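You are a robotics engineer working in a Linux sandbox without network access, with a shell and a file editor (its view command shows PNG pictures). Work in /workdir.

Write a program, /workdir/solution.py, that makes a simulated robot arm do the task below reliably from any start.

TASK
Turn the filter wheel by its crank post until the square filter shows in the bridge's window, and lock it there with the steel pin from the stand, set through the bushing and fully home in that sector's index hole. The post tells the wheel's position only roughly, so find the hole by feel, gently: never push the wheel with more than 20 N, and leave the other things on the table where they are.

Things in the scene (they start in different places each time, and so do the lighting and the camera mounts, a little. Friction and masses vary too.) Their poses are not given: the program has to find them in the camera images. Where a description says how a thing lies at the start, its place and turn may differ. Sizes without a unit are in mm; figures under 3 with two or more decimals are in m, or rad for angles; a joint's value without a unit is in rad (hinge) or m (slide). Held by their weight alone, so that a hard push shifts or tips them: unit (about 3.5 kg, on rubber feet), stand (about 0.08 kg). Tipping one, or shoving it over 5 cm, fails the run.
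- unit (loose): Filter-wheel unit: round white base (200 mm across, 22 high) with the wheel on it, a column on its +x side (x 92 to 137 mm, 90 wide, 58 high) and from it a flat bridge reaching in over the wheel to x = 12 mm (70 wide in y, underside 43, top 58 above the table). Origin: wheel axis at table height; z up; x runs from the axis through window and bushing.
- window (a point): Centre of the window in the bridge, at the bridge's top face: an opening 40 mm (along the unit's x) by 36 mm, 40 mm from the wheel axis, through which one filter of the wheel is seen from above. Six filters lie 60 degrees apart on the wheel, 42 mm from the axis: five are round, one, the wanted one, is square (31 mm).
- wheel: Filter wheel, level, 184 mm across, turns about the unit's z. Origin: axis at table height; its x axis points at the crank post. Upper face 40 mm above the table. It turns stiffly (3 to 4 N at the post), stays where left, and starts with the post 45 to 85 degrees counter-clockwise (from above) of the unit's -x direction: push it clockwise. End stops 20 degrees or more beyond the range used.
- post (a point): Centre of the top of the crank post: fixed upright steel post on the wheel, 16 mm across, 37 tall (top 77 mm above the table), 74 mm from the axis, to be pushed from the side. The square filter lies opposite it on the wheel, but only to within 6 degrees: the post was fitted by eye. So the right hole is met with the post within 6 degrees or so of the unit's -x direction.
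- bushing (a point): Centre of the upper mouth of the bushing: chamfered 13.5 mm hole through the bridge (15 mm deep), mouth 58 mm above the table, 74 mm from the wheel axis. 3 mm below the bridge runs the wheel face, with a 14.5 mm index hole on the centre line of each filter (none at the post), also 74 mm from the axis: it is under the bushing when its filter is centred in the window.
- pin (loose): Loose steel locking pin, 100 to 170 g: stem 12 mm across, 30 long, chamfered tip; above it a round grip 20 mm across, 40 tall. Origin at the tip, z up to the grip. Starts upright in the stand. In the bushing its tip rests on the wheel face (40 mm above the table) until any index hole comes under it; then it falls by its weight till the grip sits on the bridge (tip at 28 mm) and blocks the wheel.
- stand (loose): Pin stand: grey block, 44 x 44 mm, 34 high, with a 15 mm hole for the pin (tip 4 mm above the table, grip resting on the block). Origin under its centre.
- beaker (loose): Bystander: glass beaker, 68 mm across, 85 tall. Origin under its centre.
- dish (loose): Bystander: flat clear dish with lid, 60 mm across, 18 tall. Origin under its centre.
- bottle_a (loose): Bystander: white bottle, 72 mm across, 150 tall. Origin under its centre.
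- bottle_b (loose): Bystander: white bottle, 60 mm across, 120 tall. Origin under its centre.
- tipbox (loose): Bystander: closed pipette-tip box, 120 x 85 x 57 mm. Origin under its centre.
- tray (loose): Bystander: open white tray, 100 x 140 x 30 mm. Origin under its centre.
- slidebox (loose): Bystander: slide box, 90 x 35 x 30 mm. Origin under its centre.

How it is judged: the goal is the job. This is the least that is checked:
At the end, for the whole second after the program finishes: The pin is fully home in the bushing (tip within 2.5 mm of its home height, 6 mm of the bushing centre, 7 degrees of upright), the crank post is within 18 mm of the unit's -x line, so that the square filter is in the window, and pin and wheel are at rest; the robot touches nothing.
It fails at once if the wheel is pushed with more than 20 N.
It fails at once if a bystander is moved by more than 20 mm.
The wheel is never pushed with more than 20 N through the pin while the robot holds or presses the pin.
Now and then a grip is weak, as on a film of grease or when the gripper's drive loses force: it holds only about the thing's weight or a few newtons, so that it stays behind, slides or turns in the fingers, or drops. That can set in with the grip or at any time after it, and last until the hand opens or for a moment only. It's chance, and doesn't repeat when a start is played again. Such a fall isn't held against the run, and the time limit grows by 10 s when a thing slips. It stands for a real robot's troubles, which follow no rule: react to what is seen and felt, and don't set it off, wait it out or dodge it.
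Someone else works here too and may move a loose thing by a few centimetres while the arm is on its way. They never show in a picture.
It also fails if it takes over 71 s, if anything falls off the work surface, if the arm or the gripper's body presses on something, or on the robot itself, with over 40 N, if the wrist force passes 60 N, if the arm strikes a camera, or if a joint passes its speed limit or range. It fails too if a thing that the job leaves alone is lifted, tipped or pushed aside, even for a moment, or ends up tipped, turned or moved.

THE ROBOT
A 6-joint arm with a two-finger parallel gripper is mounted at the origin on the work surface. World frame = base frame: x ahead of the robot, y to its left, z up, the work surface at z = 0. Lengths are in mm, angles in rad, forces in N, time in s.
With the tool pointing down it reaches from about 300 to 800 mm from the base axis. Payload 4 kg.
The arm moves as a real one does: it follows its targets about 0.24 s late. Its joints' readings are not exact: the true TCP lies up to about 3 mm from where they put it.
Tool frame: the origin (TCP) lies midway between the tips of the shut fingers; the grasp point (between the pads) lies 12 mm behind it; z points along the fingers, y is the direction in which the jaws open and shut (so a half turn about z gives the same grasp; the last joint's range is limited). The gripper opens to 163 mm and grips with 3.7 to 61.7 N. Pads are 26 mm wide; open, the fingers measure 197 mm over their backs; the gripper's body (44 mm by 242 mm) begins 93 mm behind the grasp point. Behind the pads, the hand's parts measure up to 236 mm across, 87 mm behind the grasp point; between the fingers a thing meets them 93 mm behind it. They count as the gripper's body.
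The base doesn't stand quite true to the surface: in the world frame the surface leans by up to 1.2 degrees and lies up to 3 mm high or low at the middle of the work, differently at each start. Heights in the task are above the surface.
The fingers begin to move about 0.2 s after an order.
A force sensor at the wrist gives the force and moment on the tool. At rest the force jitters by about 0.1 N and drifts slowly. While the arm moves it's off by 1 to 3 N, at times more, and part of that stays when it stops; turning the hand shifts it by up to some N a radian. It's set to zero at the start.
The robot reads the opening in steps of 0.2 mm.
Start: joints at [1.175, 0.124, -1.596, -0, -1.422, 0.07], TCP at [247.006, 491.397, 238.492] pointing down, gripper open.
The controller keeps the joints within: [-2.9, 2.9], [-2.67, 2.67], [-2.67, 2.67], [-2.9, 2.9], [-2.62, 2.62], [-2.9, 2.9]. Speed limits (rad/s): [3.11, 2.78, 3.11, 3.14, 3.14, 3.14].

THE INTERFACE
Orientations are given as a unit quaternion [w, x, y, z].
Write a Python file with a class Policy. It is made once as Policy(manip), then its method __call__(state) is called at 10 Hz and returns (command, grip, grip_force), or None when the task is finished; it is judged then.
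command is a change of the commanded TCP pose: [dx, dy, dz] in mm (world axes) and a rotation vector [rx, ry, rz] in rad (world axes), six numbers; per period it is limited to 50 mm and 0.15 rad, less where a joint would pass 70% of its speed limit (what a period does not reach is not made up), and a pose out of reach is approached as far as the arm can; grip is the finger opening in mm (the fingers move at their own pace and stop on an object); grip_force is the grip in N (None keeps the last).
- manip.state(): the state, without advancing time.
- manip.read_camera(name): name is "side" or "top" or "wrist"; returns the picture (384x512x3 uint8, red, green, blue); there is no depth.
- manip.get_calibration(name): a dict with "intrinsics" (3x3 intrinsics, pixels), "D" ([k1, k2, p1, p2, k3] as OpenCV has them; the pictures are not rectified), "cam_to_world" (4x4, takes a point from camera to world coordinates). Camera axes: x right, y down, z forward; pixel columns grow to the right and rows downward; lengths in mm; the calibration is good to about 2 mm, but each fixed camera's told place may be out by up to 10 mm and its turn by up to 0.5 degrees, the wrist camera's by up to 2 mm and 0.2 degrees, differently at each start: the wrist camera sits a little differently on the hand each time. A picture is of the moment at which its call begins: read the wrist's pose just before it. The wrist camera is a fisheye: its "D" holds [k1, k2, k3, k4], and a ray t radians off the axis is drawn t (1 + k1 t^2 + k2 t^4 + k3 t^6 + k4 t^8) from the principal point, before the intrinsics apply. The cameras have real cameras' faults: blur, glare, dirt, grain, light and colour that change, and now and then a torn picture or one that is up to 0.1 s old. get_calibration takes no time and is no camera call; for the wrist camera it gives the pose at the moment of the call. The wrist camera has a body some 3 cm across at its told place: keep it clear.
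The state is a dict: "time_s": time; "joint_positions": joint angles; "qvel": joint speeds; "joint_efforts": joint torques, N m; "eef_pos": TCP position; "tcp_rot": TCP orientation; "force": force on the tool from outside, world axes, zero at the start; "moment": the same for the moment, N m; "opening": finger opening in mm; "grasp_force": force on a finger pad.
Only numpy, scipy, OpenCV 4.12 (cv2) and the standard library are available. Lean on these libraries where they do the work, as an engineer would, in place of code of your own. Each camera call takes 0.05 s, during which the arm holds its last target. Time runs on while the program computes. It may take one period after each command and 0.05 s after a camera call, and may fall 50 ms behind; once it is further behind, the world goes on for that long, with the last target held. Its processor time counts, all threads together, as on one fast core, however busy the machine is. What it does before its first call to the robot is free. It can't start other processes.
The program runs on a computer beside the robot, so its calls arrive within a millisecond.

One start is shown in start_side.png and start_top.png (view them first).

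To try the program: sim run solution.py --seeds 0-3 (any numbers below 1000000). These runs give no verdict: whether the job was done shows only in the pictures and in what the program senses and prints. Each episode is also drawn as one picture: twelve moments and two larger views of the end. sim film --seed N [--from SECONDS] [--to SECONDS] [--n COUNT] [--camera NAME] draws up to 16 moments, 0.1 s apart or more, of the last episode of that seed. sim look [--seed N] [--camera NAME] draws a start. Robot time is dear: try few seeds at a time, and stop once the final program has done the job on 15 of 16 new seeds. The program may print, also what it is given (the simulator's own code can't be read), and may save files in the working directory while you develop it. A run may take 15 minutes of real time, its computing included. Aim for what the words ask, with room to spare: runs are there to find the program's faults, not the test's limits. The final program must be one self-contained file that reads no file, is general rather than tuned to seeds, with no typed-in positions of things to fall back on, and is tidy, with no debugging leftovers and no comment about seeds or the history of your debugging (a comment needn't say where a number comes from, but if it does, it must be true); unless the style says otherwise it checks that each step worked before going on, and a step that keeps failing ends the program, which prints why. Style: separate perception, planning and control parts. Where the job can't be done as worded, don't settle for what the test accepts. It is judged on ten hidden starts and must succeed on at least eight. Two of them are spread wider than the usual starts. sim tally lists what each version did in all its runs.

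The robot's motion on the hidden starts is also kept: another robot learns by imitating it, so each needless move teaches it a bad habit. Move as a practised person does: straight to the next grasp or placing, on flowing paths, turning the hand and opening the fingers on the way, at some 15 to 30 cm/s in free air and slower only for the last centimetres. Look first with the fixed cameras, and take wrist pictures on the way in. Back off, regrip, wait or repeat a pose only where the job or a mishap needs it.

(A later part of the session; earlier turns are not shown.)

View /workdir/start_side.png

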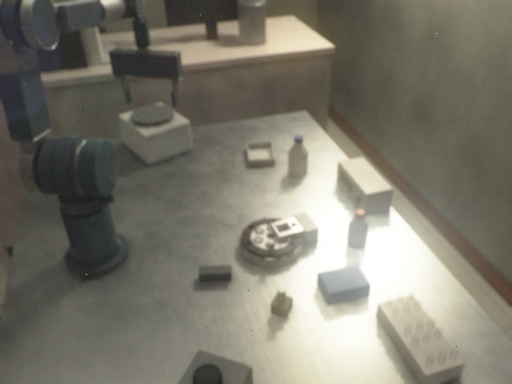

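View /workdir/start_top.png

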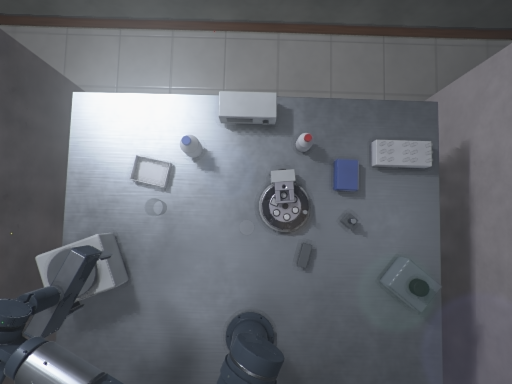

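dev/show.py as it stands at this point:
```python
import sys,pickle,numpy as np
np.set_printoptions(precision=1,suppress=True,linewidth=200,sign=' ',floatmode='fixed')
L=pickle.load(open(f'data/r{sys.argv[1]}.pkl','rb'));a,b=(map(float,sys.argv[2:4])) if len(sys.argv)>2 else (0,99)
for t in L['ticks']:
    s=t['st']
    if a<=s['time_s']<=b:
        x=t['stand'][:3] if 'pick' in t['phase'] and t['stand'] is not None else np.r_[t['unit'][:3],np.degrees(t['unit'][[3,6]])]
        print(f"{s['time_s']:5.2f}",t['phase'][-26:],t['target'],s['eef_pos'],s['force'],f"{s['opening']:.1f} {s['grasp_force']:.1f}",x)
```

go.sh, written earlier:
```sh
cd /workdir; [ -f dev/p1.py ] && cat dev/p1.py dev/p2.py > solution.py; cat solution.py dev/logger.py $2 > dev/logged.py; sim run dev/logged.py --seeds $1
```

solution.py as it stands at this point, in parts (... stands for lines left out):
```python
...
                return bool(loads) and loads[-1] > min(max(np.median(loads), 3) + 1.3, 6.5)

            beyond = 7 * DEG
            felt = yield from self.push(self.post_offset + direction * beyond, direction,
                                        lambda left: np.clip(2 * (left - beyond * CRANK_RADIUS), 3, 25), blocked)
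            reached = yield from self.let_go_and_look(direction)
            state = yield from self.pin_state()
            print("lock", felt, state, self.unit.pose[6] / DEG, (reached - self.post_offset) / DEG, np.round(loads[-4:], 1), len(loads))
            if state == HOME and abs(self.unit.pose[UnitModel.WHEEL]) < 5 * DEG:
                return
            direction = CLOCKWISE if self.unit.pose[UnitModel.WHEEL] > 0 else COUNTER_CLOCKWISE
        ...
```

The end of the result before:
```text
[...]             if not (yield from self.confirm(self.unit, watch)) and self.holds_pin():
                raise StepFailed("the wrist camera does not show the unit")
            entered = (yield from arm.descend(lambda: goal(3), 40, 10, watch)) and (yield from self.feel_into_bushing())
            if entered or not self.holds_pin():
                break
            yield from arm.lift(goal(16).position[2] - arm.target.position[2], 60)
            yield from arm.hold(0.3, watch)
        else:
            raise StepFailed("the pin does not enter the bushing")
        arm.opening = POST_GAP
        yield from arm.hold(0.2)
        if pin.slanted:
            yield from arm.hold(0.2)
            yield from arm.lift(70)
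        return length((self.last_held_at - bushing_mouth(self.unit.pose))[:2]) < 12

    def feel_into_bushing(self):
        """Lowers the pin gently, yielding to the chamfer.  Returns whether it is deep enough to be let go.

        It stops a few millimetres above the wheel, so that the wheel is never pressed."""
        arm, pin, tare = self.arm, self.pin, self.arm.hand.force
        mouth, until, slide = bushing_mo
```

```bash
cd /workdir && tail -n 60 solution.py; sed -n 322,390p solution.py; cat dev/go.sh; cat dev/ed.py
```

```text
        for along_pads, across_jaws in self.AIMS:
            aim = along_pads * np.cross(rotation[:, 1], UP) + across_jaws * rotation[:, 1]
            if not (yield from self.confirm(self.unit, watch)) and self.holds_pin():
                raise StepFailed("the wrist camera does not show the unit")
            entered = (yield from arm.descend(lambda: goal(3), 40, 10, watch)) and (yield from self.feel_into_bushing())
            if entered or not self.holds_pin():
                break
            yield from arm.lift(goal(16).position[2] - arm.target.position[2], 60)
            yield from arm.hold(0.3, watch)
        else:
            raise StepFailed("the pin does not enter the bushing")
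        arm.opening = POST_GAP
        yield from arm.hold(0.2)
        if pin.slanted:
            yield from arm.hold(0.2)
            yield from arm.lift(70)
        return length((self.last_held_at - bushing_mouth(self.unit.pose))[:2]) < 12

    def feel_into_bushing(self):
        """Lowers the pin gently, yielding to the chamfer.  Returns whether it is deep enough to be let go.

        It stops a few millimetres above the wheel, so that the wheel is never pressed."""
        arm, pin, tare = self.arm, self.pin, self.arm.hand.force
        mouth, until, slide = bushing_mouth(self.unit.pose)[2], arm.hand.time + 4, pin.slide

        def depth(pose):
            return mouth - (pose.position + pose.rotation @ pin.tip)[2]

        while arm.hand.time < until and self.holds_pin() and pin.slide > slide - 6:
            force = arm.hand.force - tare
            side = force * [1, 1, 0]
            if depth(arm.hand) > 10:
                print("depth", depth(arm.hand), pin.tip, pin.slide, force)
                if depth(arm.target) > 14:
                    yield from arm.ease_off()
                return True
            if force[2] > 4 and length(side) < 0.45 * force[2]:
                break
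            pin.update(arm.look())
            position = arm.target.position + limited(0.15 * (side - limited(side, 0.7)), 0.8)
            position[2] -= min(14 * arm.period, 0.6 * (13 - depth(arm.target))) * np.clip(1 - force[2] / 4, 0, 1)
            if force[2] > 2.5:
                position[2] = max(position[2], arm.hand.position[2] - 1.0)
            yield from arm.command(Pose(position, arm.target.rotation))
        yield from arm.ease_off()
        return False


class Policy:
    def __init__(self, manip):
        self.job = Job(manip)
        self.commands = self.job.run()

    def __call__(self, state):
        self.job.arm.sense(state)
        try:
            return next(self.commands, None)
        except StepFailed as failure:
            print(f"Giving up: {failure}.")
            return None
        bridge, face, cap = (PlanView(view, origin + z * UP, 150, step) for z in (BRIDGE_TOP, WHEEL_FACE, POST_TOP))
        yaw = yaws[np.argmax(bridge.match_turns(np.vstack([cls.BUSHING, cls.FRAME]), yaws))]
        filters = face.match_turns(np.vstack([cls.ROUND_FILTERS, cls.SQUARE_FILTER]), yaw + angles)
        posts = cap.match_turns(cls.POST_CAP, yaw + angles)
        offsets = angles[None] - angles[:, None]
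        wheel, post = peak(np.where(abs(offsets) < 8 * DEG, filters[:, None] + 0.3 * posts, -np.inf))
        return np.array([*origin, yaw, 0, 0, angles[wheel]]), offsets[wheel, post]

    @classmethod
    def search_near(cls, view, pose):
        found, _ = cls.search(view, pose[:3], 70, 2.0, pose[cls.YAW] + np.arange(-25, 25) * DEG,
                              pose[cls.WHEEL] + np.arange(-20, 20) * DEG)
        found[4:6] = pose[4:6]
        return found


def cylinder(start, end, radius):
    """Points whose hull is a cylinder."""
    axis = (end - start) / length(end - start)
    rim = circle(0, 0, 0, radius, 12, EITHER)[:, :3] @ frame_about(axis, [0.6, 0.7, 0.4]).T
    return np.vstack([start + rim, end + rim])


def frame_about(axis, towards):
    """A rotation with this z axis, whose x axis leans the given way."""
    side = np.cross(axis, towards)
    side /= length(side) + 1e-9
    return np.column_stack([np.cross(side, axis), side, axis])


def flanks(radius, ends, distance):
    """The two lines in which an eye at this distance along x sees the sides of a cylinder about z."""
    angle = np.arccos(radius / max(distance, 1.01 * radius))
    return np.vstack([line(radius * heading(a) + ends[0] * UP, radius * heading(a) + ends[1] * UP, 8, EITHER)
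                      for a in (-angle, angle)])


class PinModel:
    """Pose: x, y, z of the middle of the grip, and two small leans away from a given axis."""

    MIDDLE = 50.0
    GROOVES = (54.0, 62.0)
    CAP = circle(0, 0, PIN_LENGTH, GRIP_RADIUS - 0.4, 24, EITHER)
    NEAR_SIDE = np.arange(-4, 5)
    RINGS = np.vstack([circle(0, 0, GROOVES[0], GRIP_RADIUS, 28, DARK_LINE)[NEAR_SIDE],
                       circle(0, 0, GROOVES[1], GRIP_RADIUS, 28, DARK_LINE)[NEAR_SIDE],
                       circle(0, 0, STEM_LENGTH, GRIP_RADIUS, 20, EITHER)[NEAR_SIDE]])
    STEM_END = circle(0, 0, 1.5, 5.5, 12, EITHER)[np.arange(-2, 3)]

    def __init__(self, axis=UP, across=(1.0, 0.0, 0.0), stem_shows=False):
        self.frame, self.stem_shows = frame_about(axis, across), stem_shows

    def axis(self, pose):
        axis = self.frame @ [pose[3], pose[4], 1.0]
        return axis / length(axis)

    def tip(self, pose):
        return pose[:3] - self.MIDDLE * self.axis(pose)

    def pose_at(self, tip):
        return np.array([*(tip + self.MIDDLE * self.frame[:, 2]), 0, 0])

    @staticmethod
    def grip(tip, axis, margin=0.0):
        return cylinder(tip + STEM_LENGTH * axis, tip + PIN_LENGTH * axis, GRIP_RADIUS + margin)

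    @classmethod
    def outline(cls, tip, axis, view, stem_shows=False):
        rotation = frame_about(axis, view.eye - tip)
cd /workdir; [ -f dev/p1.py ] && cat dev/p1.py dev/p2.py > solution.py; cat solution.py dev/logger.py $2 > dev/logged.py; sim run dev/logged.py --seeds $1
s=open('solution.py').read()
def rep(a,b):
    global s
    assert s.count(a)==1,(s.count(a),a)
    s=s.replace(a,b)
def between(a,b,new):
    global s
    i=s.index(a);j=s.index(b,i);s=s[:i]+new+s[j:]
def save():open('solution.py','w').write(s)
```

```bash
cd /workdir && python3 - <<'E'
exec(open('dev/ed.py').read())
rep('''                print("depth", depth(arm.hand), pin.tip, pin.slide, force)
''','')
between('            felt = yield from self.push(','            if state == HOME','''            yield from self.push(self.post_offset + direction * beyond, direction,
                                 lambda left: np.clip(2 * (left - beyond * CRANK_RADIUS), 3, 25), blocked)
            yield from self.let_go_and_look(direction)
            state = yield from self.pin_state()
''')
save()
E
cat dev/logger.py; python3 -m pyflakes solution.py; awk 'length>120{print FILENAME": "FNR": "length}' solution.py; sh dev/go.sh 30-32; sim tally | tail -20
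```

```text


import pickle as _pk, os as _os
_P=Policy
class Policy(_P):
    def __init__(s,m):
        s.L={'ticks':[],'views':[],'fixed':[]}
        super().__init__(m)
        arm=s.job.arm;look=arm.look;lf=arm.look_from
        def l2():
            v=look();j=s.job
            s.L['views'].append(dict(im=v.picture,cal=s.cal(v),hand=dict(vars(v.hand)),phase=s.phase_now(),unit=j.unit.pose.copy() if j.unit else None,stand=j.stand.pose.copy() if j.stand else None));return v
        def l3(*a,**k):
            v=lf(*a,**k);s.L['fixed'].append(dict(im=v.picture.astype('u1'),cal=s.cal(v),t=arm.hand.time,name=a[0]));return v
        arm.look=l2;arm.look_from=l3
    def cal(s,v):
        T=np.eye(4);T[:3,:3]=v.rotation;T[:3,3]=v.eye
        return dict(intrinsics=v.intrinsics,D=v.distortion,cam_to_world=T)
    def phase_now(s):
        import sys
        f=sys._getframe();n=[]
        while f:
            if f.f_code.co_flags&0x20:n.append(f.f_code.co_name)
            f=f.f_back
        return '/'.join(n[::-1][1:])
    def __call__(s,st):
        r=None
        try:
            r=super().__call__(st)
        finally:
            g=s.commands;n=[]
            while g is not None and hasattr(g,'gi_code'):n.append(g.gi_code.co_name);g=g.gi_yieldfrom
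            j=s.job
            s.L['ticks'].append(dict(st=st,target=j.arm.target.position.copy(),phase='/'.join(n[1:-1]),unit=j.unit.pose.copy() if j.unit else None,stand=j.stand.pose.copy() if j.stand else None,grip=j.arm.opening))
            if r is None:
                k=0
                for d in s.L['views']:d['im']=cv2.imencode('.jpg',d['im'],[1,97])[1]
                while True:
                    try: f=open(f'data/r{k}.pkl','xb');break
                    except FileExistsError:k+=1
                _pk.dump(s.L,f);f.close();print('log',k)
        return r
solution.py: 600: 121
solution.py: 651: 124
solution.py: 771: 121
solution.py: 929: 122
solution.py: 946: 127
solution.py: 1160: 129
solution.py: 1197: 126
solution.py: 1206: 121
seed 30: ran (21.67 s, 0.23 s of it while the program computed)
  peaks (forces smoothed over 0.04 s; joint_speed as a share of its limit): {'wrist_N': 9.23, 'joint_speed': 0.35}
  printed:
    The square filter is in the window and the pin is home.
    log 31
seed 31: ran (22.85 s, 0.2 s of it while the program computed)
  peaks (forces smoothed over 0.04 s; joint_speed as a share of its limit): {'wrist_N': 5.97, 'joint_speed': 0.34}; upsets: ['unit was moved 18 mm at 2.5 s']
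  printed:
    The square filter is in the window and the pin is home.
    log 32
seed 32: ran (21.06 s, 0.21 s of it while the program computed)
  peaks (forces smoothed over 0.04 s; joint_speed as a share of its limit): {'wrist_N': 7.07, 'joint_speed': 0.35}
  printed:
    The square filter is in the window and the pin is home.
    log 30
seed 30 drawn, picture: /workdir/pics/film_38_30.png
seed 31 drawn, picture: /workdir/pics/film_38_31.png
seed 32 drawn, picture: /workdir/pics/film_38_32.png
3 run
versions 1-2: 2 runs
version 3, dev/logged.py: 1 runs, on seeds 0; peak wrist force 10 N, highest fall 9 mm, largest shift of a thing to be left alone 3 mm
version 4, dev/logged.py: 4 runs, on seeds 1-4; peak wrist force 13 N, highest fall 4 mm, largest shift of a thing to be left alone 3 mm
version 5, dev/logged.py: 4 runs, on seeds 5-8; peak wrist force 8 N, highest fall 91 mm, largest shift of a thing to be left alone 3 mm
version 6, dev/logged.py: 6 runs, on seeds 5-10; peak wrist force 21 N, highest fall 5 mm, largest shift of a thing to be left alone 2 mm
version 7, dev/logged.py: 8 runs, on seeds 11-18; peak wrist force 8 N, highest fall 4 mm, largest shift of a thing to be left alone 2 mm
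version 8, dev/logged.py: 1 runs, on seeds 19; peak wrist force 8 N, highest fall 20 mm, largest shift of a thing to be left alone 5 mm
version 9, dev/logged.py: 1 runs, on seeds 20; peak wrist force 8 N, highest fall 12 mm, largest shift of a thing to be left alone 0 mm
version 10, dev/logged.py: 3 runs, on seeds 21-23; peak wrist force 15 N, highest fall 67 mm, largest shift of a thing to be left alone 4 mm
version 11, dev/logged.py: 1 runs, on seeds 24; peak wrist force 7 N, highest fall 3 mm, largest shift of a thing to be left alone 1 mm
version 12, dev/logged.py: 1 runs, on seeds 21; peak wrist force 23 N, highest fall 59 mm, largest shift of a thing to be left alone 2 mm
version 13, dev/logged.py: 3 runs, on seeds 25-27; peak wrist force 8 N, highest fall 68 mm, largest shift of a thing to be left alone 2 mm
version 14, dev/logged.py: 3 runs, on seeds 30-32; peak wrist force 9 N, highest fall 3 mm, largest shift of a thing to be left alone 1 mm
The program as it stands hasn't run.
```

View /workdir/pics/film_38_30.png

```bash
cd /workdir && python3 dev/show.py 31 0 22 | cut -c1-200
```

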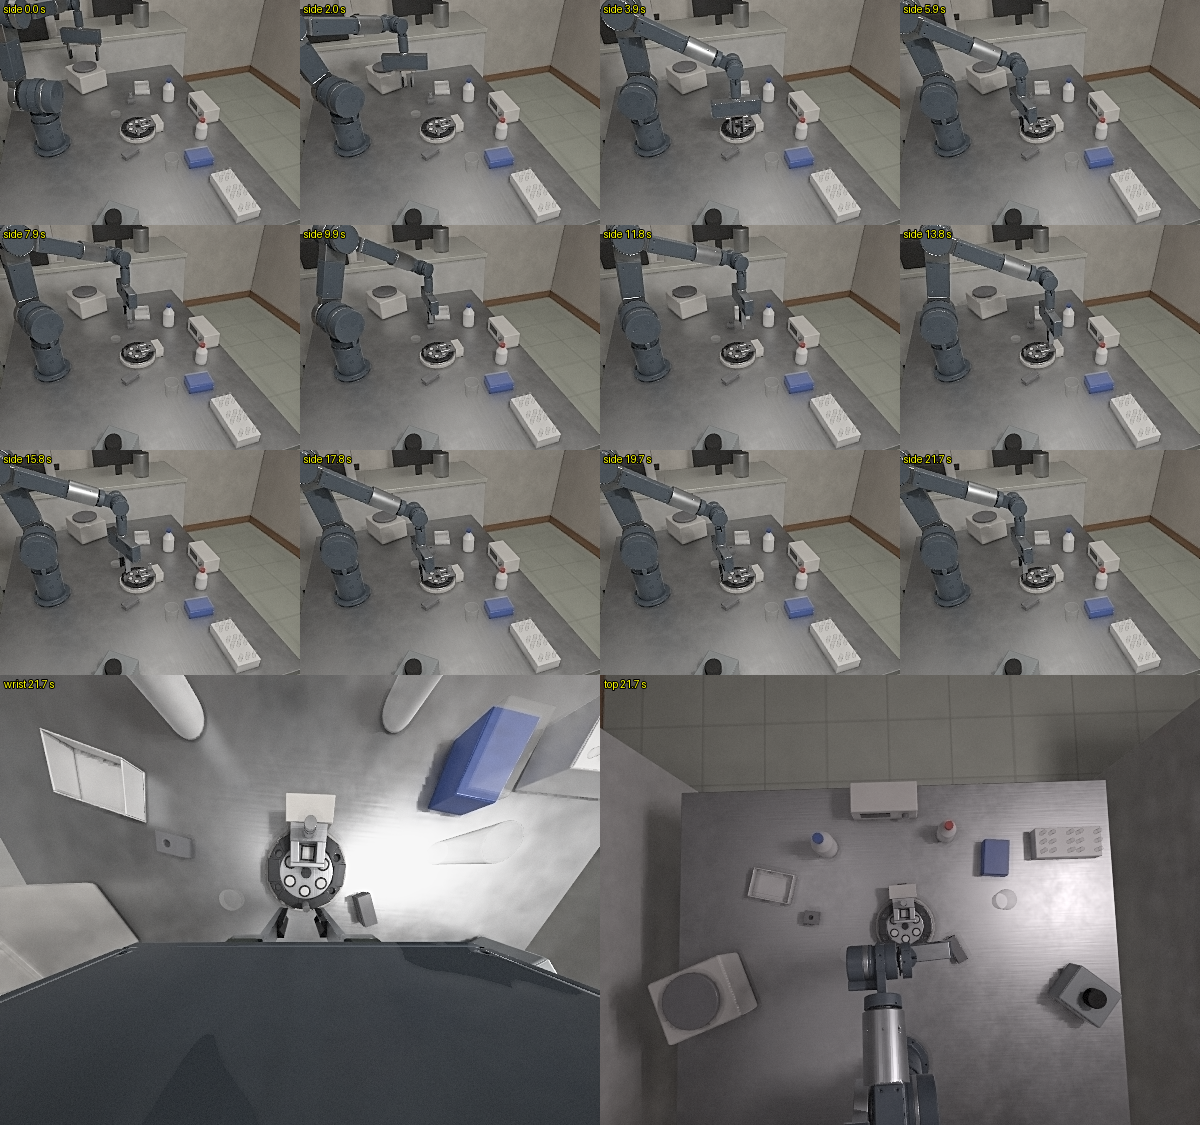

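```text
 0.00 straddle_post/travel [ 248.4  486.6  237.4] [ 247.0  491.3  238.2] [ 0.0  0.0  0.0] 163.3 0.0 [448.2 -31.9  -0.0   2.8  74.0]
 0.47 straddle_post/travel [ 251.3  477.2  235.7] [ 247.0  491.4  238.4] [ 0.1 -0.2  0.0] 163.3 0.0 [448.2 -31.9  -0.0   2.8  74.0]
 0.57 straddle_post/travel [ 255.6  463.0  233.3] [ 247.2  491.3  239.7] [-0.4  0.7  0.2] 163.3 0.0 [448.2 -31.9  -0.0   2.8  74.0]
 0.68 straddle_post/travel [ 261.3  444.1  230.0] [ 248.6  487.5  239.7] [-0.1  0.2  0.4] 151.2 0.0 [448.2 -31.9  -0.0   2.8  74.0]
 0.78 straddle_post/travel [ 268.5  420.6  225.9] [ 251.3  477.8  237.0] [ 0.1  1.1  0.5] 132.3 0.0 [448.2 -31.9  -0.0   2.8  74.0]
 0.88 straddle_post/travel [ 276.3  395.1  221.5] [ 255.4  463.8  234.0] [-0.9 -0.0 -0.1] 112.8 0.0 [448.2 -31.9  -0.0   2.8  74.0]
 0.97 straddle_post/travel [ 284.0  369.6  217.1] [ 261.1  446.2  231.2] [-0.9 -0.8 -0.0] 93.2 0.0 [448.2 -31.9  -0.0   2.8  74.0]
 1.07 straddle_post/travel [ 291.8  344.1  212.7] [ 267.8  425.1  227.9] [ 0.0 -0.0 -0.2] 73.4 0.0 [448.2 -31.9  -0.0   2.8  74.0]
 1.18 straddle_post/travel [ 299.6  318.6  208.3] [ 275.2  401.4  224.1] [-0.6  1.4 -0.3] 53.6 0.0 [448.2 -31.9  -0.0   2.8  74.0]
 1.27 straddle_post/travel [ 307.3  293.1  203.9] [ 282.8  376.8  220.0] [ 0.2  0.7 -1.2] 41.7 0.0 [448.2 -31.9  -0.0   2.8  74.0]
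 1.38 straddle_post/travel [ 315.1  267.7  199.4] [ 290.6  351.7  215.7] [-0.9  1.3 -0.3] 40.3 0.0 [448.2 -31.9  -0.0   2.8  74.0]
 1.48 straddle_post/travel [ 322.8  242.2  195.0] [ 298.3  326.4  211.3] [-0.0 -0.9 -1.0] 40.1 0.0 [448.2 -31.9  -0.0   2.8  74.0]
 1.57 straddle_post/travel [ 330.6  216.7  190.6] [ 306.1  301.0  206.9] [ 0.3  0.1  1.7] 40.1 0.0 [448.2 -31.9  -0.0   2.8  74.0]
 1.68 straddle_post/travel [ 338.4  191.2  186.2] [ 313.9  275.6  202.4] [ 0.3 -1.7 -0.9] 40.1 0.0 [448.2 -31.9  -0.0   2.8  74.0]
 1.77 straddle_post/travel [ 346.1  165.7  181.7] [ 321.7  250.2  197.9] [-0.1 -0.8 -0.4] 40.1 0.0 [448.2 -31.9  -0.0   2.8  74.0]
 1.88 straddle_post/travel [ 353.9  140.3  177.1] [ 329.5  224.8  193.4] [-0.4  0.4  0.2] 40.1 0.0 [448.2 -31.9  -0.0   2.8  74.0]
 1.98 straddle_post/travel [ 361.6  114.9  172.5] [ 337.3  199.5  188.9] [-1.1 -0.6 -0.5] 40.1 0.0 [448.2 -31.9  -0.0   2.8  74.0]
 2.08 straddle_post/travel [ 369.3   89.4  167.6] [ 345.1  174.1  184.4] [-0.2 -0.4 -0.4] 40.1 0.0 [448.2 -31.9  -0.0   2.8  74.0]
 2.17 straddle_post/travel [ 377.1   64.1  162.7] [ 352.9  148.8  179.8] [-0.3  0.6 -0.6] 40.1 0.0 [448.2 -31.9  -0.0   2.8  74.0]
 2.27 straddle_post/travel [ 384.8   38.7  157.5] [ 360.6  123.5  175.1] [-0.8 -0.8 -0.6] 40.1 0.0 [448.2 -31.9  -0.0   2.8  74.0]
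 2.38 straddle_post/travel [ 392.5   13.4  152.1] [ 368.7   98.3  171.3] [-1.2 -0.9  0.5] 40.1 0.0 [448.2 -31.9  -0.0   2.8  74.0]
 2.48 straddle_post/travel [404.0 -24.4 143.2] [ 376.6   73.1  167.0] [ 0.4 -0.3 -0.6] 40.1 0.0 [451.7 -28.8  -3.4   2.5  73.9]
 2.62 straddle_post/travel [418.1 -58.6 131.8] [ 385.3   36.7  157.6] [-1.1  0.4 -0.1] 40.1 0.0 [452.7 -31.9  -5.3   2.5  74.1]
 2.77 straddle_post/travel [427.3 -87.3 120.8] [ 395.1    2.0  149.1] [-1.2 -0.6  0.4] 40.1 0.0 [453.2 -31.5  -5.8   2.3  74.3]
 2.92 straddle_post/travel [ 431.8 -100.0  112.0] [407.8 -32.6 140.1] [ 0.9  0.5  0.4] 40.1 0.0 [453.2 -30.5  -5.7   2.3  74.3]
 3.08 straddle_post/travel [ 432.8 -102.7  101.9] [418.4 -64.2 129.1] [-0.2 -1.0  1.1] 40.1 0.0 [453.3 -30.3  -5.7   2.3  74.2]
 3.23 straddle_post/descend [ 432.6 -102.3   86.9] [425.1 -86.3 118.7] [-0.0  0.4  0.6] 40.1 0.0 [453.4 -30.2  -5.7   2.3  74.0]
 3.38 straddle_post/descend [ 432.6 -102.0   72.1] [429.7 -97.1 109.2] [ 0.4 -0.2  0.3] 40.1 0.0 [453.5 -29.9  -5.9   2.4  74.0]
 3.52 straddle_post/descend [ 432.3 -100.9   60.7] [ 434.1 -100.8   98.8] [ 0.9 -0.7  0.5] 40.1 0.0 [453.3 -28.9  -5.5   2.3  73.9]
 3.67 straddle_post/descend [ 432.2 -100.8   52.5] [ 434.2 -101.6   84.1] [-0.1  0.5  0.2] 40.1 0.0 [453.4 -28.8  -5.4   2.3  73.9]
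 3.83 straddle_post/descend [ 432.2 -100.8   50.4] [ 432.4 -101.3   69.7] [-0.3 -0.4  0.2] 40.1 0.0 [453.4 -28.8  -5.5   2.3  73.9]
 3.98 turn_wheel/push [429.4 -99.9  50.4] [ 432.3 -101.3   59.6] [-0.2  0.0 -0.3] 40.1 0.0 [453.4 -28.8  -5.5   2.3  73.9]
 4.08 turn_wheel/push [425.2 -98.4  50.3] [ 432.1 -101.3   55.2] [-0.3 -0.6 -0.4] 40.1 0.0 [453.4 -28.8  -5.5   2.3  73.9]
 4.17 turn_wheel/push [419.6 -95.9  50.3] [ 431.3 -101.2   52.7] [ 0.3 -0.5  0.5] 40.1 0.0 [453.4 -28.8  -5.5   2.3  73.9]
 4.28 turn_wheel/push [413.4 -92.4  50.2] [ 428.3 -100.7   50.4] [ 0.0 -0.3  0.2] 40.1 0.0 [453.4 -28.8  -5.5   2.3  73.9]
 4.38 turn_wheel/push [407.6 -88.4  50.2] [425.4 -99.7  49.8] [ 3.6  1.0  1.3] 40.1 1.7 [453.4 -28.8  -5.5   2.3  73.9]
 4.47 turn_wheel/push [402.1 -83.9  50.1] [420.7 -97.5  49.8] [ 4.2 -3.2 -1.4] 40.1 1.8 [453.4 -28.8  -5.5   2.3  73.9]
 4.58 turn_wheel/push [397.1 -78.9  50.0] [415.0 -94.6  49.7] [ 3.4 -4.5 -2.1] 40.1 2.0 [453.4 -28.8  -5.5   2.3  73.9]
 4.67 turn_wheel/push [392.7 -73.4  50.0] [409.5 -90.9  49.6] [ 2.5 -3.9 -1.7] 40.1 2.0 [453.4 -28.8  -5.5   2.3  73.9]
 4.78 turn_wheel/push [388.7 -67.5  49.9] [404.3 -86.6  49.6] [ 1.4 -5.0 -1.8] 40.1 2.0 [453.4 -28.8  -5.5   2.3  73.9]
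 4.88 turn_wheel/push [385.3 -61.3  49.9] [399.5 -81.8  49.5] [ 1.5 -5.5 -1.3] 40.1 2.0 [453.4 -28.8  -5.5   2.3  73.9]
 4.97 turn_wheel/push [382.5 -54.7  49.8] [395.3 -76.5  49.5] [ 1.6 -3.8 -0.5] 40.1 2.0 [453.4 -28.8  -5.5   2.3  73.9]
 5.08 turn_wheel/push [380.4 -48.1  49.8] [391.2 -70.8  49.4] [ 0.8 -4.8 -0.5] 40.1 2.1 [453.4 -28.8  -5.5   2.3  73.9]
 5.17 turn_wheel/push [379.1 -42.4  49.8] [387.5 -64.6  49.3] [-0.8 -5.1 -0.7] 40.1 2.1 [453.4 -28.8  -5.5   2.3  73.9]
 5.28 turn_wheel/push [378.4 -37.7  49.8] [384.4 -58.3  49.2] [-0.0 -4.9 -1.0] 40.1 2.0 [453.4 -28.8  -5.5   2.3  73.9]
 5.38 turn_wheel/push [378.1 -34.2  49.8] [382.0 -52.0  49.1] [-0.0 -5.3 -0.2] 40.1 2.0 [453.4 -28.8  -5.5   2.3  73.9]
 5.47 turn_wheel/push [377.9 -31.8  49.8] [380.3 -46.3  49.0] [-0.5 -4.3 -1.1] 40.1 1.9 [453.4 -28.8  -5.5   2.3  73.9]
 5.58 turn_wheel/push [377.9 -31.5  49.8] [379.2 -41.5  49.0] [-1.5 -4.5 -0.2] 40.1 1.9 [453.4 -28.8  -5.5   2.3  73.9]
 5.67 turn_wheel/hold [377.9 -31.5  49.8] [378.5 -37.7  48.9] [-1.2 -4.0  0.2] 40.1 1.8 [453.4 -28.8  -5.5   2.3  73.9]
 5.78 wheel/let_go_and_look/hold [377.9 -31.5  49.8] [378.2 -35.2  48.9] [-1.0 -4.2 -0.7] 40.1 1.7 [453.4 -28.8  -5.5   2.3  73.9]
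 5.88 wheel/let_go_and_look/hold [377.9 -31.5  49.8] [378.0 -33.7  49.0] [-0.3 -3.1 -2.5] 40.1 1.6 [453.4 -28.8  -5.5   2.3  73.9]
 5.97 el/let_go_and_look/confirm [377.9 -31.5  49.8] [378.0 -32.7  49.3] [ 0.7 -3.1 -2.8] 40.1 1.6 [453.0 -28.7  -5.3   2.3   7.1]
 6.12 el/let_go_and_look/confirm [377.9 -31.5  49.8] [378.2 -31.7  49.8] [ 0.8  0.3  0.0] 47.5 0.0 [452.9 -28.7  -5.3   2.3   7.0]
 6.28 pin/take_from_stand/travel [377.9 -31.5  54.8] [378.1 -31.4  50.0] [ 0.8  0.2 -0.2] 48.0 0.0 [452.9 -28.7  -5.3   2.3   7.0]
 6.38 pin/take_from_stand/travel [377.9 -31.5  64.8] [377.9 -31.3  50.0] [ 0.9  0.0 -0.2] 48.0 0.0 [452.9 -28.7  -5.3   2.3   7.0]
 6.47 pin/take_from_stand/travel [377.9 -31.5  79.8] [376.9 -31.3  50.9] [ 0.8  0.8 -0.6] 48.0 0.0 [452.9 -28.7  -5.3   2.3   7.0]
 6.58 pin/take_from_stand/travel [378.1 -31.1  96.5] [374.9 -31.4  54.4] [ 0.9  0.5 -0.7] 48.0 0.0 [452.9 -28.7  -5.3   2.3   7.0]
 6.67 pin/take_from_stand/travel [380.0 -25.3 109.2] [375.1 -31.3  63.6] [ 0.7 -0.4 -1.5] 48.0 0.0 [452.9 -28.7  -5.3   2.3   7.0]
 6.78 pin/take_from_stand/travel [384.7 -11.7 120.3] [377.2 -31.1  77.7] [ 0.8 -0.2 -0.3] 48.0 0.0 [452.9 -28.7  -5.3   2.3   7.0]
 6.88 pin/take_from_stand/travel [ 391.7    8.8  128.6] [379.1 -29.1  92.3] [ 0.6 -0.7 -0.1] 48.0 0.0 [452.9 -28.7  -5.3   2.3   7.0]
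 6.97 pin/take_from_stand/travel [ 400.2   33.7  134.2] [381.5 -23.0 105.4] [ 0.4 -0.9 -0.2] 48.0 0.0 [452.9 -28.7  -5.3   2.3   7.0]
 7.08 pin/take_from_stand/travel [ 408.8   59.1  137.4] [386.0 -10.9 116.5] [ 0.3  0.4 -0.2] 48.0 0.0 [452.9 -28.7  -5.3   2.3   7.0]
 7.17 pin/take_from_stand/travel [ 417.5   84.6  139.2] [ 392.8    6.7  126.5] [-1.0  0.4 -0.4] 48.0 0.0 [452.9 -28.7  -5.3   2.3   7.0]
 7.28 pin/take_from_stand/travel [ 426.3  110.1  139.9] [ 400.6   28.3  133.6] [ 0.5 -0.6 -0.1] 48.0 0.0 [452.9 -28.7  -5.3   2.3   7.0]
 7.38 pin/take_from_stand/travel [ 439.3  148.5  139.7] [ 408.7   51.9  137.9] [ 1.0  1.0  0.7] 48.0 0.0 [452.9 -28.7  -5.3   2.3   7.0]
 7.53 pin/take_from_stand/travel [ 452.4  186.8  138.0] [ 420.4   87.2  141.1] [ 1.0 -0.4 -1.0] 48.0 0.0 [452.9 -28.7  -5.3   2.3   7.0]
 7.67 pin/take_from_stand/travel [ 469.7  227.2  134.1] [ 431.4  121.9  142.4] [ 1.1  0.6 -0.5] 48.0 0.0 [452.9 -28.7  -5.3   2.3   7.0]
 7.83 pin/take_from_stand/travel [ 480.8  258.3  127.4] [ 443.6  158.9  142.2] [ 2.1  0.2 -0.1] 48.0 0.0 [452.9 -28.7  -5.3   2.3   7.0]
 7.97 pin/take_from_stand/travel [ 487.3  276.0  118.6] [ 458.6  197.8  140.2] [ 0.3 -0.4 -0.2] 48.0 0.0 [452.9 -28.7  -5.3   2.3   7.0]
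 8.12 pin/take_from_stand/travel [ 489.1  281.4  104.1] [ 472.0  233.4  134.9] [ 0.8  0.5  1.1] 48.0 0.0 [452.9 -28.7  -5.3   2.3   7.0]
 8.28 in/take_from_stand/descend [ 489.5  282.6   92.1] [ 481.1  259.6  127.0] [ 0.7  0.6 -0.3] 48.0 0.0 [452.9 -28.7  -5.3   2.3   7.0]
 8.43 in/take_from_stand/descend [ 489.8  283.4   80.1] [ 486.2  274.2  115.5] [ 1.3  1.3  0.2] 48.0 0.0 [452.9 -28.7  -5.3   2.3   7.0]
 8.57 in/take_from_stand/descend [ 490.1  284.2   68.1] [ 488.0  279.6  101.9] [ 0.4  0.4  0.3] 48.0 0.0 [452.9 -28.7  -5.3   2.3   7.0]
 8.72 in/take_from_stand/descend [ 490.2  284.2   56.1] [ 490.6  283.0   91.1] [ 1.3  0.2  0.3] 48.0 0.0 [452.9 -28.7  -5.3   2.3   7.0]
 8.88 in/take_from_stand/descend [ 490.2  284.2   46.4] [ 491.2  284.4   78.7] [ 0.5 -0.2 -0.3] 48.0 0.0 [452.9 -28.7  -5.3   2.3   7.0]
 9.03 in/take_from_stand/descend [ 490.4  284.3   40.0] [ 490.3  284.3   65.2] [ 1.1  0.2 -0.7] 48.0 0.0 [452.9 -28.7  -5.3   2.3   7.0]
 9.18 in/take_from_stand/descend [ 490.5  284.4   39.5] [ 490.2  284.3   54.0] [ 0.5 -0.0 -0.2] 48.0 0.0 [452.9 -28.7  -5.3   2.3   7.0]
 9.32 h_pin/take_from_stand/hold [ 490.5  284.4   39.5] [ 490.3  284.3   45.7] [ 0.8  0.1 -0.3] 48.0 0.0 [452.9 -28.7  -5.3   2.3   7.0]
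 9.47 /take_from_stand/grip/hold [ 490.5  284.4   39.5] [ 490.3  284.3   41.6] [ 0.6 -0.0 -0.3] 48.0 0.0 [452.9 -28.7  -5.3   2.3   7.0]
 9.57 /take_from_stand/grip/hold [ 490.5  284.4   39.5] [ 490.6  284.5   40.9] [ 0.9 -0.1 -0.2] 48.0 0.0 [452.9 -28.7  -5.3   2.3   7.0]
 9.68 /take_from_stand/grip/hold [ 490.5  284.4   39.5] [ 490.7  284.6   40.7] [ 0.7 -0.0  0.1] 48.0 0.0 [452.9 -28.7  -5.3   2.3   7.0]
 9.78 /take_from_stand/grip/hold [ 490.5  284.4   39.5] [ 490.7  284.6   40.4] [ 1.0 -0.1  0.1] 35.9 0.0 [452.9 -28.7  -5.3   2.3   7.0]
 9.88 ke_from_stand/draw_pin_out [ 492.4  285.5   44.0] [ 490.6  284.5   40.2] [ 0.7  0.1  2.0] 19.3 35.0 [452.9 -28.7  -5.3   2.3   7.0]
10.03 ke_from_stand/draw_pin_out [ 492.4  285.5   53.0] [ 490.6  284.5   40.2] [ 0.4  0.7  3.0] 19.3 35.0 [452.9 -28.7  -5.3   2.3   7.0]
10.18 ke_from_stand/draw_pin_out [ 492.4  285.5   66.5] [ 490.3  284.3   40.3] [ 0.9 -0.1 -1.4] 19.3 35.0 [452.9 -28.7  -5.3   2.3   7.0]
10.32 ke_from_stand/draw_pin_out [ 492.4  285.5   83.0] [ 489.8  283.9   44.3] [ 0.9  0.5 -2.1] 19.3 35.0 [452.9 -28.7  -5.3   2.3   7.0]
10.47 ke_from_stand/draw_pin_out [ 492.4  285.5   99.5] [ 491.4  285.1   56.9] [ 0.4 -0.6 -1.0] 19.3 35.0 [452.9 -28.7  -5.3   2.3   7.0]
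10.62 set_pin/travel [ 492.8  281.9  110.8] [ 492.4  285.7   72.9] [ 0.8 -0.3 -2.0] 19.3 35.0 [452.9 -28.7  -5.3   2.3   7.0]
10.72 set_pin/travel [ 494.0  270.3  120.8] [ 492.4  285.7   83.8] [ 0.3 -0.3 -2.5] 19.3 35.0 [452.9 -28.7  -5.3   2.3   7.0]
10.82 set_pin/travel [ 496.1  251.6  128.5] [ 492.2  285.5   95.7] [-0.2  0.3 -1.3] 19.3 35.0 [452.9 -28.7  -5.3   2.3   7.0]
10.93 set_pin/travel [ 498.8  227.0  133.9] [ 492.7  281.6  107.3] [ 0.8  0.7 -1.9] 19.3 35.0 [452.9 -28.7  -5.3   2.3   7.0]
11.03 set_pin/travel [ 501.7  200.4  137.2] [ 495.7  271.5  118.8] [ 0.4  1.7 -0.9] 19.3 35.0 [452.9 -28.7  -5.3   2.3   7.0]
11.12 set_pin/travel [ 504.6  173.6  139.1] [ 498.7  254.4  127.7] [ 0.3  0.7 -1.4] 19.3 35.0 [452.9 -28.7  -5.3   2.3   7.0]
11.22 set_pin/travel [ 509.0  133.3  140.0] [ 500.7  231.9  133.1] [ 0.9  0.5 -1.1] 19.3 35.0 [452.5 -28.7  -5.3   2.3   7.0]
11.38 set_pin/travel [ 513.1   93.1  139.7] [ 504.5  196.7  138.9] [ 0.7  0.6 -1.0] 19.3 35.0 [452.3 -28.8  -5.4   2.3   6.9]
11.53 set_pin/travel [ 517.3   52.7  138.2] [ 508.7  160.5  141.4] [ 0.4  0.9 -1.2] 19.3 35.0 [452.2 -28.8  -5.4   2.2   6.9]
11.68 set_pin/travel [ 521.3   14.4  134.9] [ 512.7  121.4  142.0] [ 1.4  1.3 -1.6] 19.3 35.0 [452.2 -28.8  -5.3   2.2   6.9]
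11.82 set_pin/travel [523.9 -10.4 130.1] [ 516.3   81.3  141.5] [-0.6  0.5 -0.6] 19.3 35.0 [452.2 -28.8  -5.2   2.2   7.0]
11.97 set_pin/travel [525.3 -23.7 123.8] [ 519.8   42.2  140.0] [ 0.9  0.3 -1.8] 19.3 35.0 [452.3 -28.7  -5.2   2.2   7.0]
12.12 set_pin/travel [525.6 -25.9 114.3] [ 523.0   10.2  137.6] [ 0.7 -0.8 -0.7] 19.3 35.0 [452.3 -28.7  -5.1   2.2   7.0]
12.28 set_pin/descend [525.6 -26.0 108.3] [525.1 -11.0 131.7] [ 0.3 -0.2 -0.4] 19.3 35.0 [452.3 -28.8  -4.9   2.2   7.0]
12.43 set_pin/descend [525.7 -25.9 102.3] [525.9 -20.9 122.2] [ 0.8 -0.5 -1.9] 19.3 35.0 [452.3 -28.6  -4.9   2.2   7.0]
12.57 set_pin/descend [525.7 -25.3  97.4] [525.2 -24.1 113.3] [ 1.1  0.2 -2.0] 19.3 35.0 [452.4 -28.1  -4.9   2.2   7.0]
12.72 set_pin/feel_into_bushing [525.7 -25.3  95.3] [525.6 -25.0 107.2] [ 0.6  0.2 -1.3] 19.3 35.0 [452.4 -28.1  -4.9   2.2   7.0]
12.88 set_pin/feel_into_bushing [525.7 -25.3  93.3] [525.7 -25.2 101.6] [ 0.6  0.2 -1.1] 19.3 35.0 [452.4 -28.1  -4.9   2.2   7.0]
13.03 set_pin/feel_into_bushing [525.7 -25.3  91.2] [525.7 -25.3  97.7] [ 1.1  0.4 -1.6] 19.3 35.0 [452.4 -28.1  -4.9   2.2   7.0]
13.18 set_pin/feel_into_bushing [525.7 -25.3  89.1] [525.9 -25.3  95.4] [ 0.9  0.6 -1.5] 19.3 35.0 [452.4 -28.1  -4.9   2.2   7.0]
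13.32 set_pin/feel_into_bushing [525.7 -25.3  87.0] [525.9 -25.3  93.2] [ 0.6  1.2 -1.5] 19.3 35.0 [452.4 -28.1  -4.9   2.2   7.0]
13.47 set_pin/feel_into_bushing [525.8 -25.2  85.0] [525.9 -25.3  91.0] [ 0.8  1.4 -1.1] 19.3 35.0 [452.4 -28.1  -4.9   2.2   7.0]
13.62 set_pin/feel_into_bushing [525.8 -25.1  82.9] [525.8 -25.3  88.9] [ 1.0  1.3 -1.4] 19.3 35.0 [452.4 -28.1  -4.9   2.2   7.0]
13.78 set_pin/feel_into_bushing [525.8 -24.9  82.0] [525.8 -25.3  86.8] [ 0.9  1.9 -1.4] 19.3 35.0 [452.4 -28.1  -4.9   2.2   7.0]
13.93 set_pin/feel_into_bushing [525.8 -24.8  81.6] [525.8 -25.3  84.7] [ 0.8  1.8 -1.3] 19.3 35.0 [452.4 -28.1  -4.9   2.2   7.0]
14.07 set_pin/hold [525.8 -24.8  81.6] [525.8 -25.3  83.2] [ 0.9  1.5 -1.4] 19.3 35.0 [452.4 -28.1  -4.9   2.2   7.0]
14.18 set_pin/hold [525.8 -24.8  81.6] [525.8 -25.3  82.6] [ 0.8  1.4 -1.2] 19.3 35.0 [452.4 -28.1  -4.9   2.2   7.0]
14.28 straddle_post/travel [525.8 -24.8  86.6] [525.9 -25.3  82.3] [ 0.9  1.3 -1.2] 19.3 35.0 [452.4 -28.1  -4.9   2.2   7.0]
14.38 straddle_post/travel [525.8 -24.8  96.6] [525.9 -25.3  82.2] [ 0.9  0.2  0.2] 31.5 0.0 [452.4 -28.1  -4.9   2.2   7.0]
14.47 straddle_post/travel [525.8 -24.8 111.6] [525.8 -25.3  82.2] [ 1.4  0.1 -0.2] 38.9 0.0 [452.4 -28.1  -4.9   2.2   7.0]
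14.57 straddle_post/travel [525.3 -24.9 119.6] [523.0 -25.4  84.3] [ 0.8  0.0 -0.9] 39.8 0.0 [452.4 -28.1  -4.9   2.2   7.0]
14.68 straddle_post/travel [518.6 -25.6 126.3] [522.9 -25.4  93.5] [ 0.6 -0.4 -0.2] 40.1 0.0 [452.4 -28.1  -4.9   2.2   7.0]
14.78 straddle_post/travel [505.0 -27.1 130.9] [525.3 -25.3 106.6] [ 1.4  0.4  0.1] 40.1 0.0 [452.4 -28.1  -4.9   2.2   7.0]
14.88 straddle_post/travel [472.5 -30.6 134.6] [524.6 -25.4 117.1] [ 0.6  0.9 -0.1] 40.1 0.0 [452.4 -27.9  -4.8   2.2   7.0]
15.03 straddle_post/travel [432.3 -34.9 134.4] [515.9 -25.6 128.2] [ 2.3  0.6  0.5] 40.1 0.0 [452.0 -27.9  -4.8   2.2   7.0]
15.18 straddle_post/travel [399.2 -38.4 128.7] [492.5 -27.5 132.9] [ 1.9 -0.3 -0.1] 40.1 0.0 [452.1 -28.0  -5.1   2.3   7.0]
15.32 straddle_post/travel [381.7 -40.5 117.4] [459.4 -31.2 136.1] [-0.5  0.7  0.3] 40.1 0.0 [452.2 -28.1  -5.5   2.3   7.0]
15.47 straddle_post/travel [377.6 -41.1 100.2] [425.1 -35.0 134.9] [-0.4  1.3 -0.9] 40.1 0.0 [452.2 -28.2  -5.6   2.3   7.0]
15.62 straddle_post/descend [377.7 -41.3  85.2] [398.3 -37.8 127.6] [-0.4  0.6 -0.1] 40.1 0.0 [452.3 -28.2  -5.8   2.3   7.0]
15.78 straddle_post/descend [377.8 -41.4  70.6] [385.5 -39.4 114.2] [-0.5  0.8  0.1] 40.1 0.0 [452.4 -28.3  -5.9   2.3   7.0]
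15.93 straddle_post/descend [377.9 -41.5  59.2] [381.0 -40.5  98.2] [ 0.2 -0.3 -0.4] 40.1 0.0 [452.6 -28.4  -5.9   2.3   7.0]
16.07 straddle_post/descend [378.0 -41.6  51.0] [379.0 -41.1  81.8] [-0.6  0.3 -0.4] 40.1 0.0 [452.7 -28.5  -5.9   2.3   7.0]
16.23 straddle_post/descend [378.1 -41.7  49.0] [378.0 -41.3  67.9] [ 0.9  0.0 -0.0] 40.1 0.0 [452.7 -28.6  -5.9   2.3   7.0]
16.38 lock_wheel/push [377.7 -39.2  49.0] [378.0 -41.4  57.9] [ 0.3  0.4  0.1] 40.1 0.0 [452.7 -28.6  -5.9   2.3   7.0]
16.48 lock_wheel/push [377.4 -36.6  49.0] [377.9 -41.5  53.6] [ 0.1  0.4 -0.5] 40.1 0.0 [452.7 -28.6  -5.9   2.3   7.0]
16.57 lock_wheel/push [377.1 -34.1  49.0] [377.8 -41.5  51.4] [ 0.4  0.1 -0.6] 40.1 0.0 [452.7 -28.6  -5.9   2.3   7.0]
16.68 lock_wheel/push [377.0 -32.0  49.0] [377.7 -40.6  50.4] [ 1.2 -0.0  0.1] 40.1 0.0 [452.7 -28.6  -5.9   2.3   7.0]
16.77 lock_wheel/push [377.0 -30.3  49.0] [377.4 -38.4  49.7] [ 0.7  0.0  0.0] 40.1 0.0 [452.7 -28.6  -5.9   2.3   7.0]
16.88 lock_wheel/push [376.9 -28.9  49.0] [377.0 -36.1  49.1] [ 0.4  0.7  0.1] 40.1 0.0 [452.7 -28.6  -5.9   2.3   7.0]
16.98 lock_wheel/push [376.9 -27.8  49.0] [376.7 -34.0  48.7] [ 0.9  0.5 -0.3] 40.1 0.0 [452.7 -28.6  -5.9   2.3   7.0]
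17.07 lock_wheel/push [377.0 -26.9  49.0] [376.5 -32.2  48.5] [ 0.1 -3.1  0.7] 40.1 1.7 [452.7 -28.6  -5.9   2.3   7.0]
17.18 lock_wheel/push [377.0 -26.2  49.0] [376.4 -30.4  48.5] [-1.1 -3.9 -1.2] 40.1 1.8 [452.7 -28.6  -5.9   2.3   7.0]
17.27 lock_wheel/push [377.0 -25.7  49.0] [376.3 -28.9  48.6] [-0.6 -3.7 -2.7] 40.1 1.7 [452.7 -28.6  -5.9   2.3   7.0]
17.38 lock_wheel/push [377.0 -25.2  49.0] [376.5 -27.6  48.8] [-0.7 -3.0 -2.6] 40.1 1.7 [452.7 -28.6  -5.9   2.3   7.0]
17.48 lock_wheel/push [377.0 -24.8  49.0] [376.7 -26.6  48.9] [-0.8 -3.4 -2.8] 40.1 1.7 [452.7 -28.6  -5.9   2.3   7.0]
17.57 lock_wheel/push [377.1 -24.5  49.0] [376.8 -25.9  49.1] [-0.0 -1.7 -1.3] 40.1 1.0 [452.7 -28.6  -5.9   2.3   7.0]
17.68 lock_wheel/push [377.1 -24.2  49.0] [376.9 -25.4  49.1] [-0.5 -2.7 -2.1] 40.1 1.3 [452.7 -28.6  -5.9   2.3   7.0]
17.77 lock_wheel/push [377.1 -23.9  49.0] [376.9 -25.0  49.1] [-0.7 -3.1 -2.6] 40.1 1.6 [452.7 -28.6  -5.9   2.3   7.0]
17.88 lock_wheel/push [377.1 -23.6  49.0] [376.9 -24.6  49.1] [-1.0 -3.2 -3.0] 40.1 1.6 [452.7 -28.6  -5.9   2.3   7.0]
17.98 lock_wheel/push [377.1 -23.3  49.0] [376.9 -24.3  49.1] [-0.7 -3.2 -3.0] 40.1 1.6 [452.7 -28.6  -5.9   2.3   7.0]
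18.07 lock_wheel/push [377.2 -23.0  49.0] [377.0 -24.0  49.1] [-0.9 -3.4 -3.0] 40.1 1.6 [452.7 -28.6  -5.9   2.3   7.0]
18.18 lock_wheel/push [377.2 -22.7  49.0] [377.0 -23.7  49.1] [-1.0 -3.4 -2.7] 40.1 1.6 [452.7 -28.6  -5.9   2.3   7.0]
18.27 lock_wheel/push [377.2 -22.4  49.0] [377.0 -23.3  49.1] [-0.9 -3.6 -3.0] 40.1 1.6 [452.7 -28.6  -5.9   2.3   7.0]
18.38 lock_wheel/push [377.2 -22.1  49.0] [377.0 -23.0  49.1] [-1.0 -3.8 -3.2] 40.1 1.7 [452.7 -28.6  -5.9   2.3   7.0]
18.48 lock_wheel/push [377.3 -21.8  49.0] [377.1 -22.7  49.1] [-0.7 -3.7 -3.2] 40.1 1.8 [452.7 -28.6  -5.9   2.3   7.0]
18.57 lock_wheel/push [377.3 -21.5  49.0] [377.1 -22.4  49.1] [-0.5 -3.9 -3.2] 40.1 1.8 [452.7 -28.6  -5.9   2.3   7.0]
18.68 lock_wheel/push [377.3 -21.2  49.0] [377.1 -22.1  49.1] [-0.5 -3.7 -3.2] 40.1 1.7 [452.7 -28.6  -5.9   2.3   7.0]
18.77 lock_wheel/push [377.3 -20.9  49.0] [377.1 -21.8  49.1] [-0.5 -3.6 -3.6] 40.1 1.7 [452.7 -28.6  -5.9   2.3   7.0]
18.88 lock_wheel/push [377.4 -20.6  49.0] [377.1 -21.5  49.1] [-0.2 -4.4 -4.1] 40.1 2.1 [452.7 -28.6  -5.9   2.3   7.0]
18.98 lock_wheel/push [377.2 -22.6  49.0] [377.2 -21.3  49.1] [ 0.8 -6.0 -4.8] 40.1 2.9 [452.7 -28.6  -5.9   2.3   7.0]
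19.07 wheel/let_go_and_look/hold [377.2 -22.6  49.0] [377.2 -21.1  49.1] [ 1.2 -6.9 -5.3] 40.1 3.5 [452.7 -28.6  -5.9   2.3   7.0]
19.18 wheel/let_go_and_look/hold [377.2 -22.6  49.0] [377.1 -21.1  49.1] [-0.9 -7.2 -4.5] 40.1 3.5 [452.7 -28.6  -5.9   2.3   7.0]
19.27 el/let_go_and_look/confirm [377.2 -22.6  49.0] [377.0 -21.1  49.1] [-4.3 -7.7 -2.8] 40.1 3.6 [452.9 -28.6  -5.6   2.3  -1.8]
19.43 el/let_go_and_look/confirm [377.2 -22.6  49.0] [377.4 -21.0  49.4] [ 0.7  0.1 -0.2] 47.5 0.0 [452.9 -28.6  -5.5   2.3  -1.8]
19.57 lift [377.2 -22.6  54.0] [377.4 -21.2  49.4] [ 1.0  0.2  0.0] 48.0 0.0 [452.9 -28.6  -5.5   2.3  -1.8]
19.68 lift [377.2 -22.6  64.0] [377.3 -21.7  49.4] [ 0.8  0.2 -0.2] 48.0 0.0 [452.9 -28.6  -5.5   2.3  -1.8]
19.77 lift [377.2 -22.6  77.2] [376.8 -22.1  50.1] [ 1.1  0.5 -0.7] 48.0 0.0 [452.9 -28.6  -5.5   2.3  -1.8]
19.88 lift [377.2 -22.6  87.7] [375.5 -22.4  54.3] [ 0.8 -0.2 -1.0] 48.0 0.0 [452.9 -28.6  -5.5   2.3  -1.8]
19.98 lift [377.2 -22.6  95.2] [376.3 -22.5  63.4] [ 0.6  0.1 -0.3] 48.0 0.0 [452.9 -28.6  -5.5   2.3  -1.8]
20.07 lift [377.2 -22.6  99.0] [377.8 -22.4  74.8] [ 0.3  0.0  1.0] 48.0 0.0 [452.9 -28.6  -5.5   2.3  -1.8]
20.18 hold [377.2 -22.6  99.0] [378.5 -22.4  85.0] [ 1.3  0.2  0.5] 48.0 0.0 [452.9 -28.6  -5.5   2.3  -1.8]
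20.27 hold [377.2 -22.6  99.0] [378.4 -22.4  92.1] [ 0.3 -0.0  0.5] 48.0 0.0 [452.9 -28.6  -5.5   2.3  -1.8]
20.38  [377.2 -22.6  99.0] [378.0 -22.4  96.0] [ 1.2  0.0  0.5] 48.0 0.0 [452.9 -28.6  -5.5   2.3  -1.8]
```

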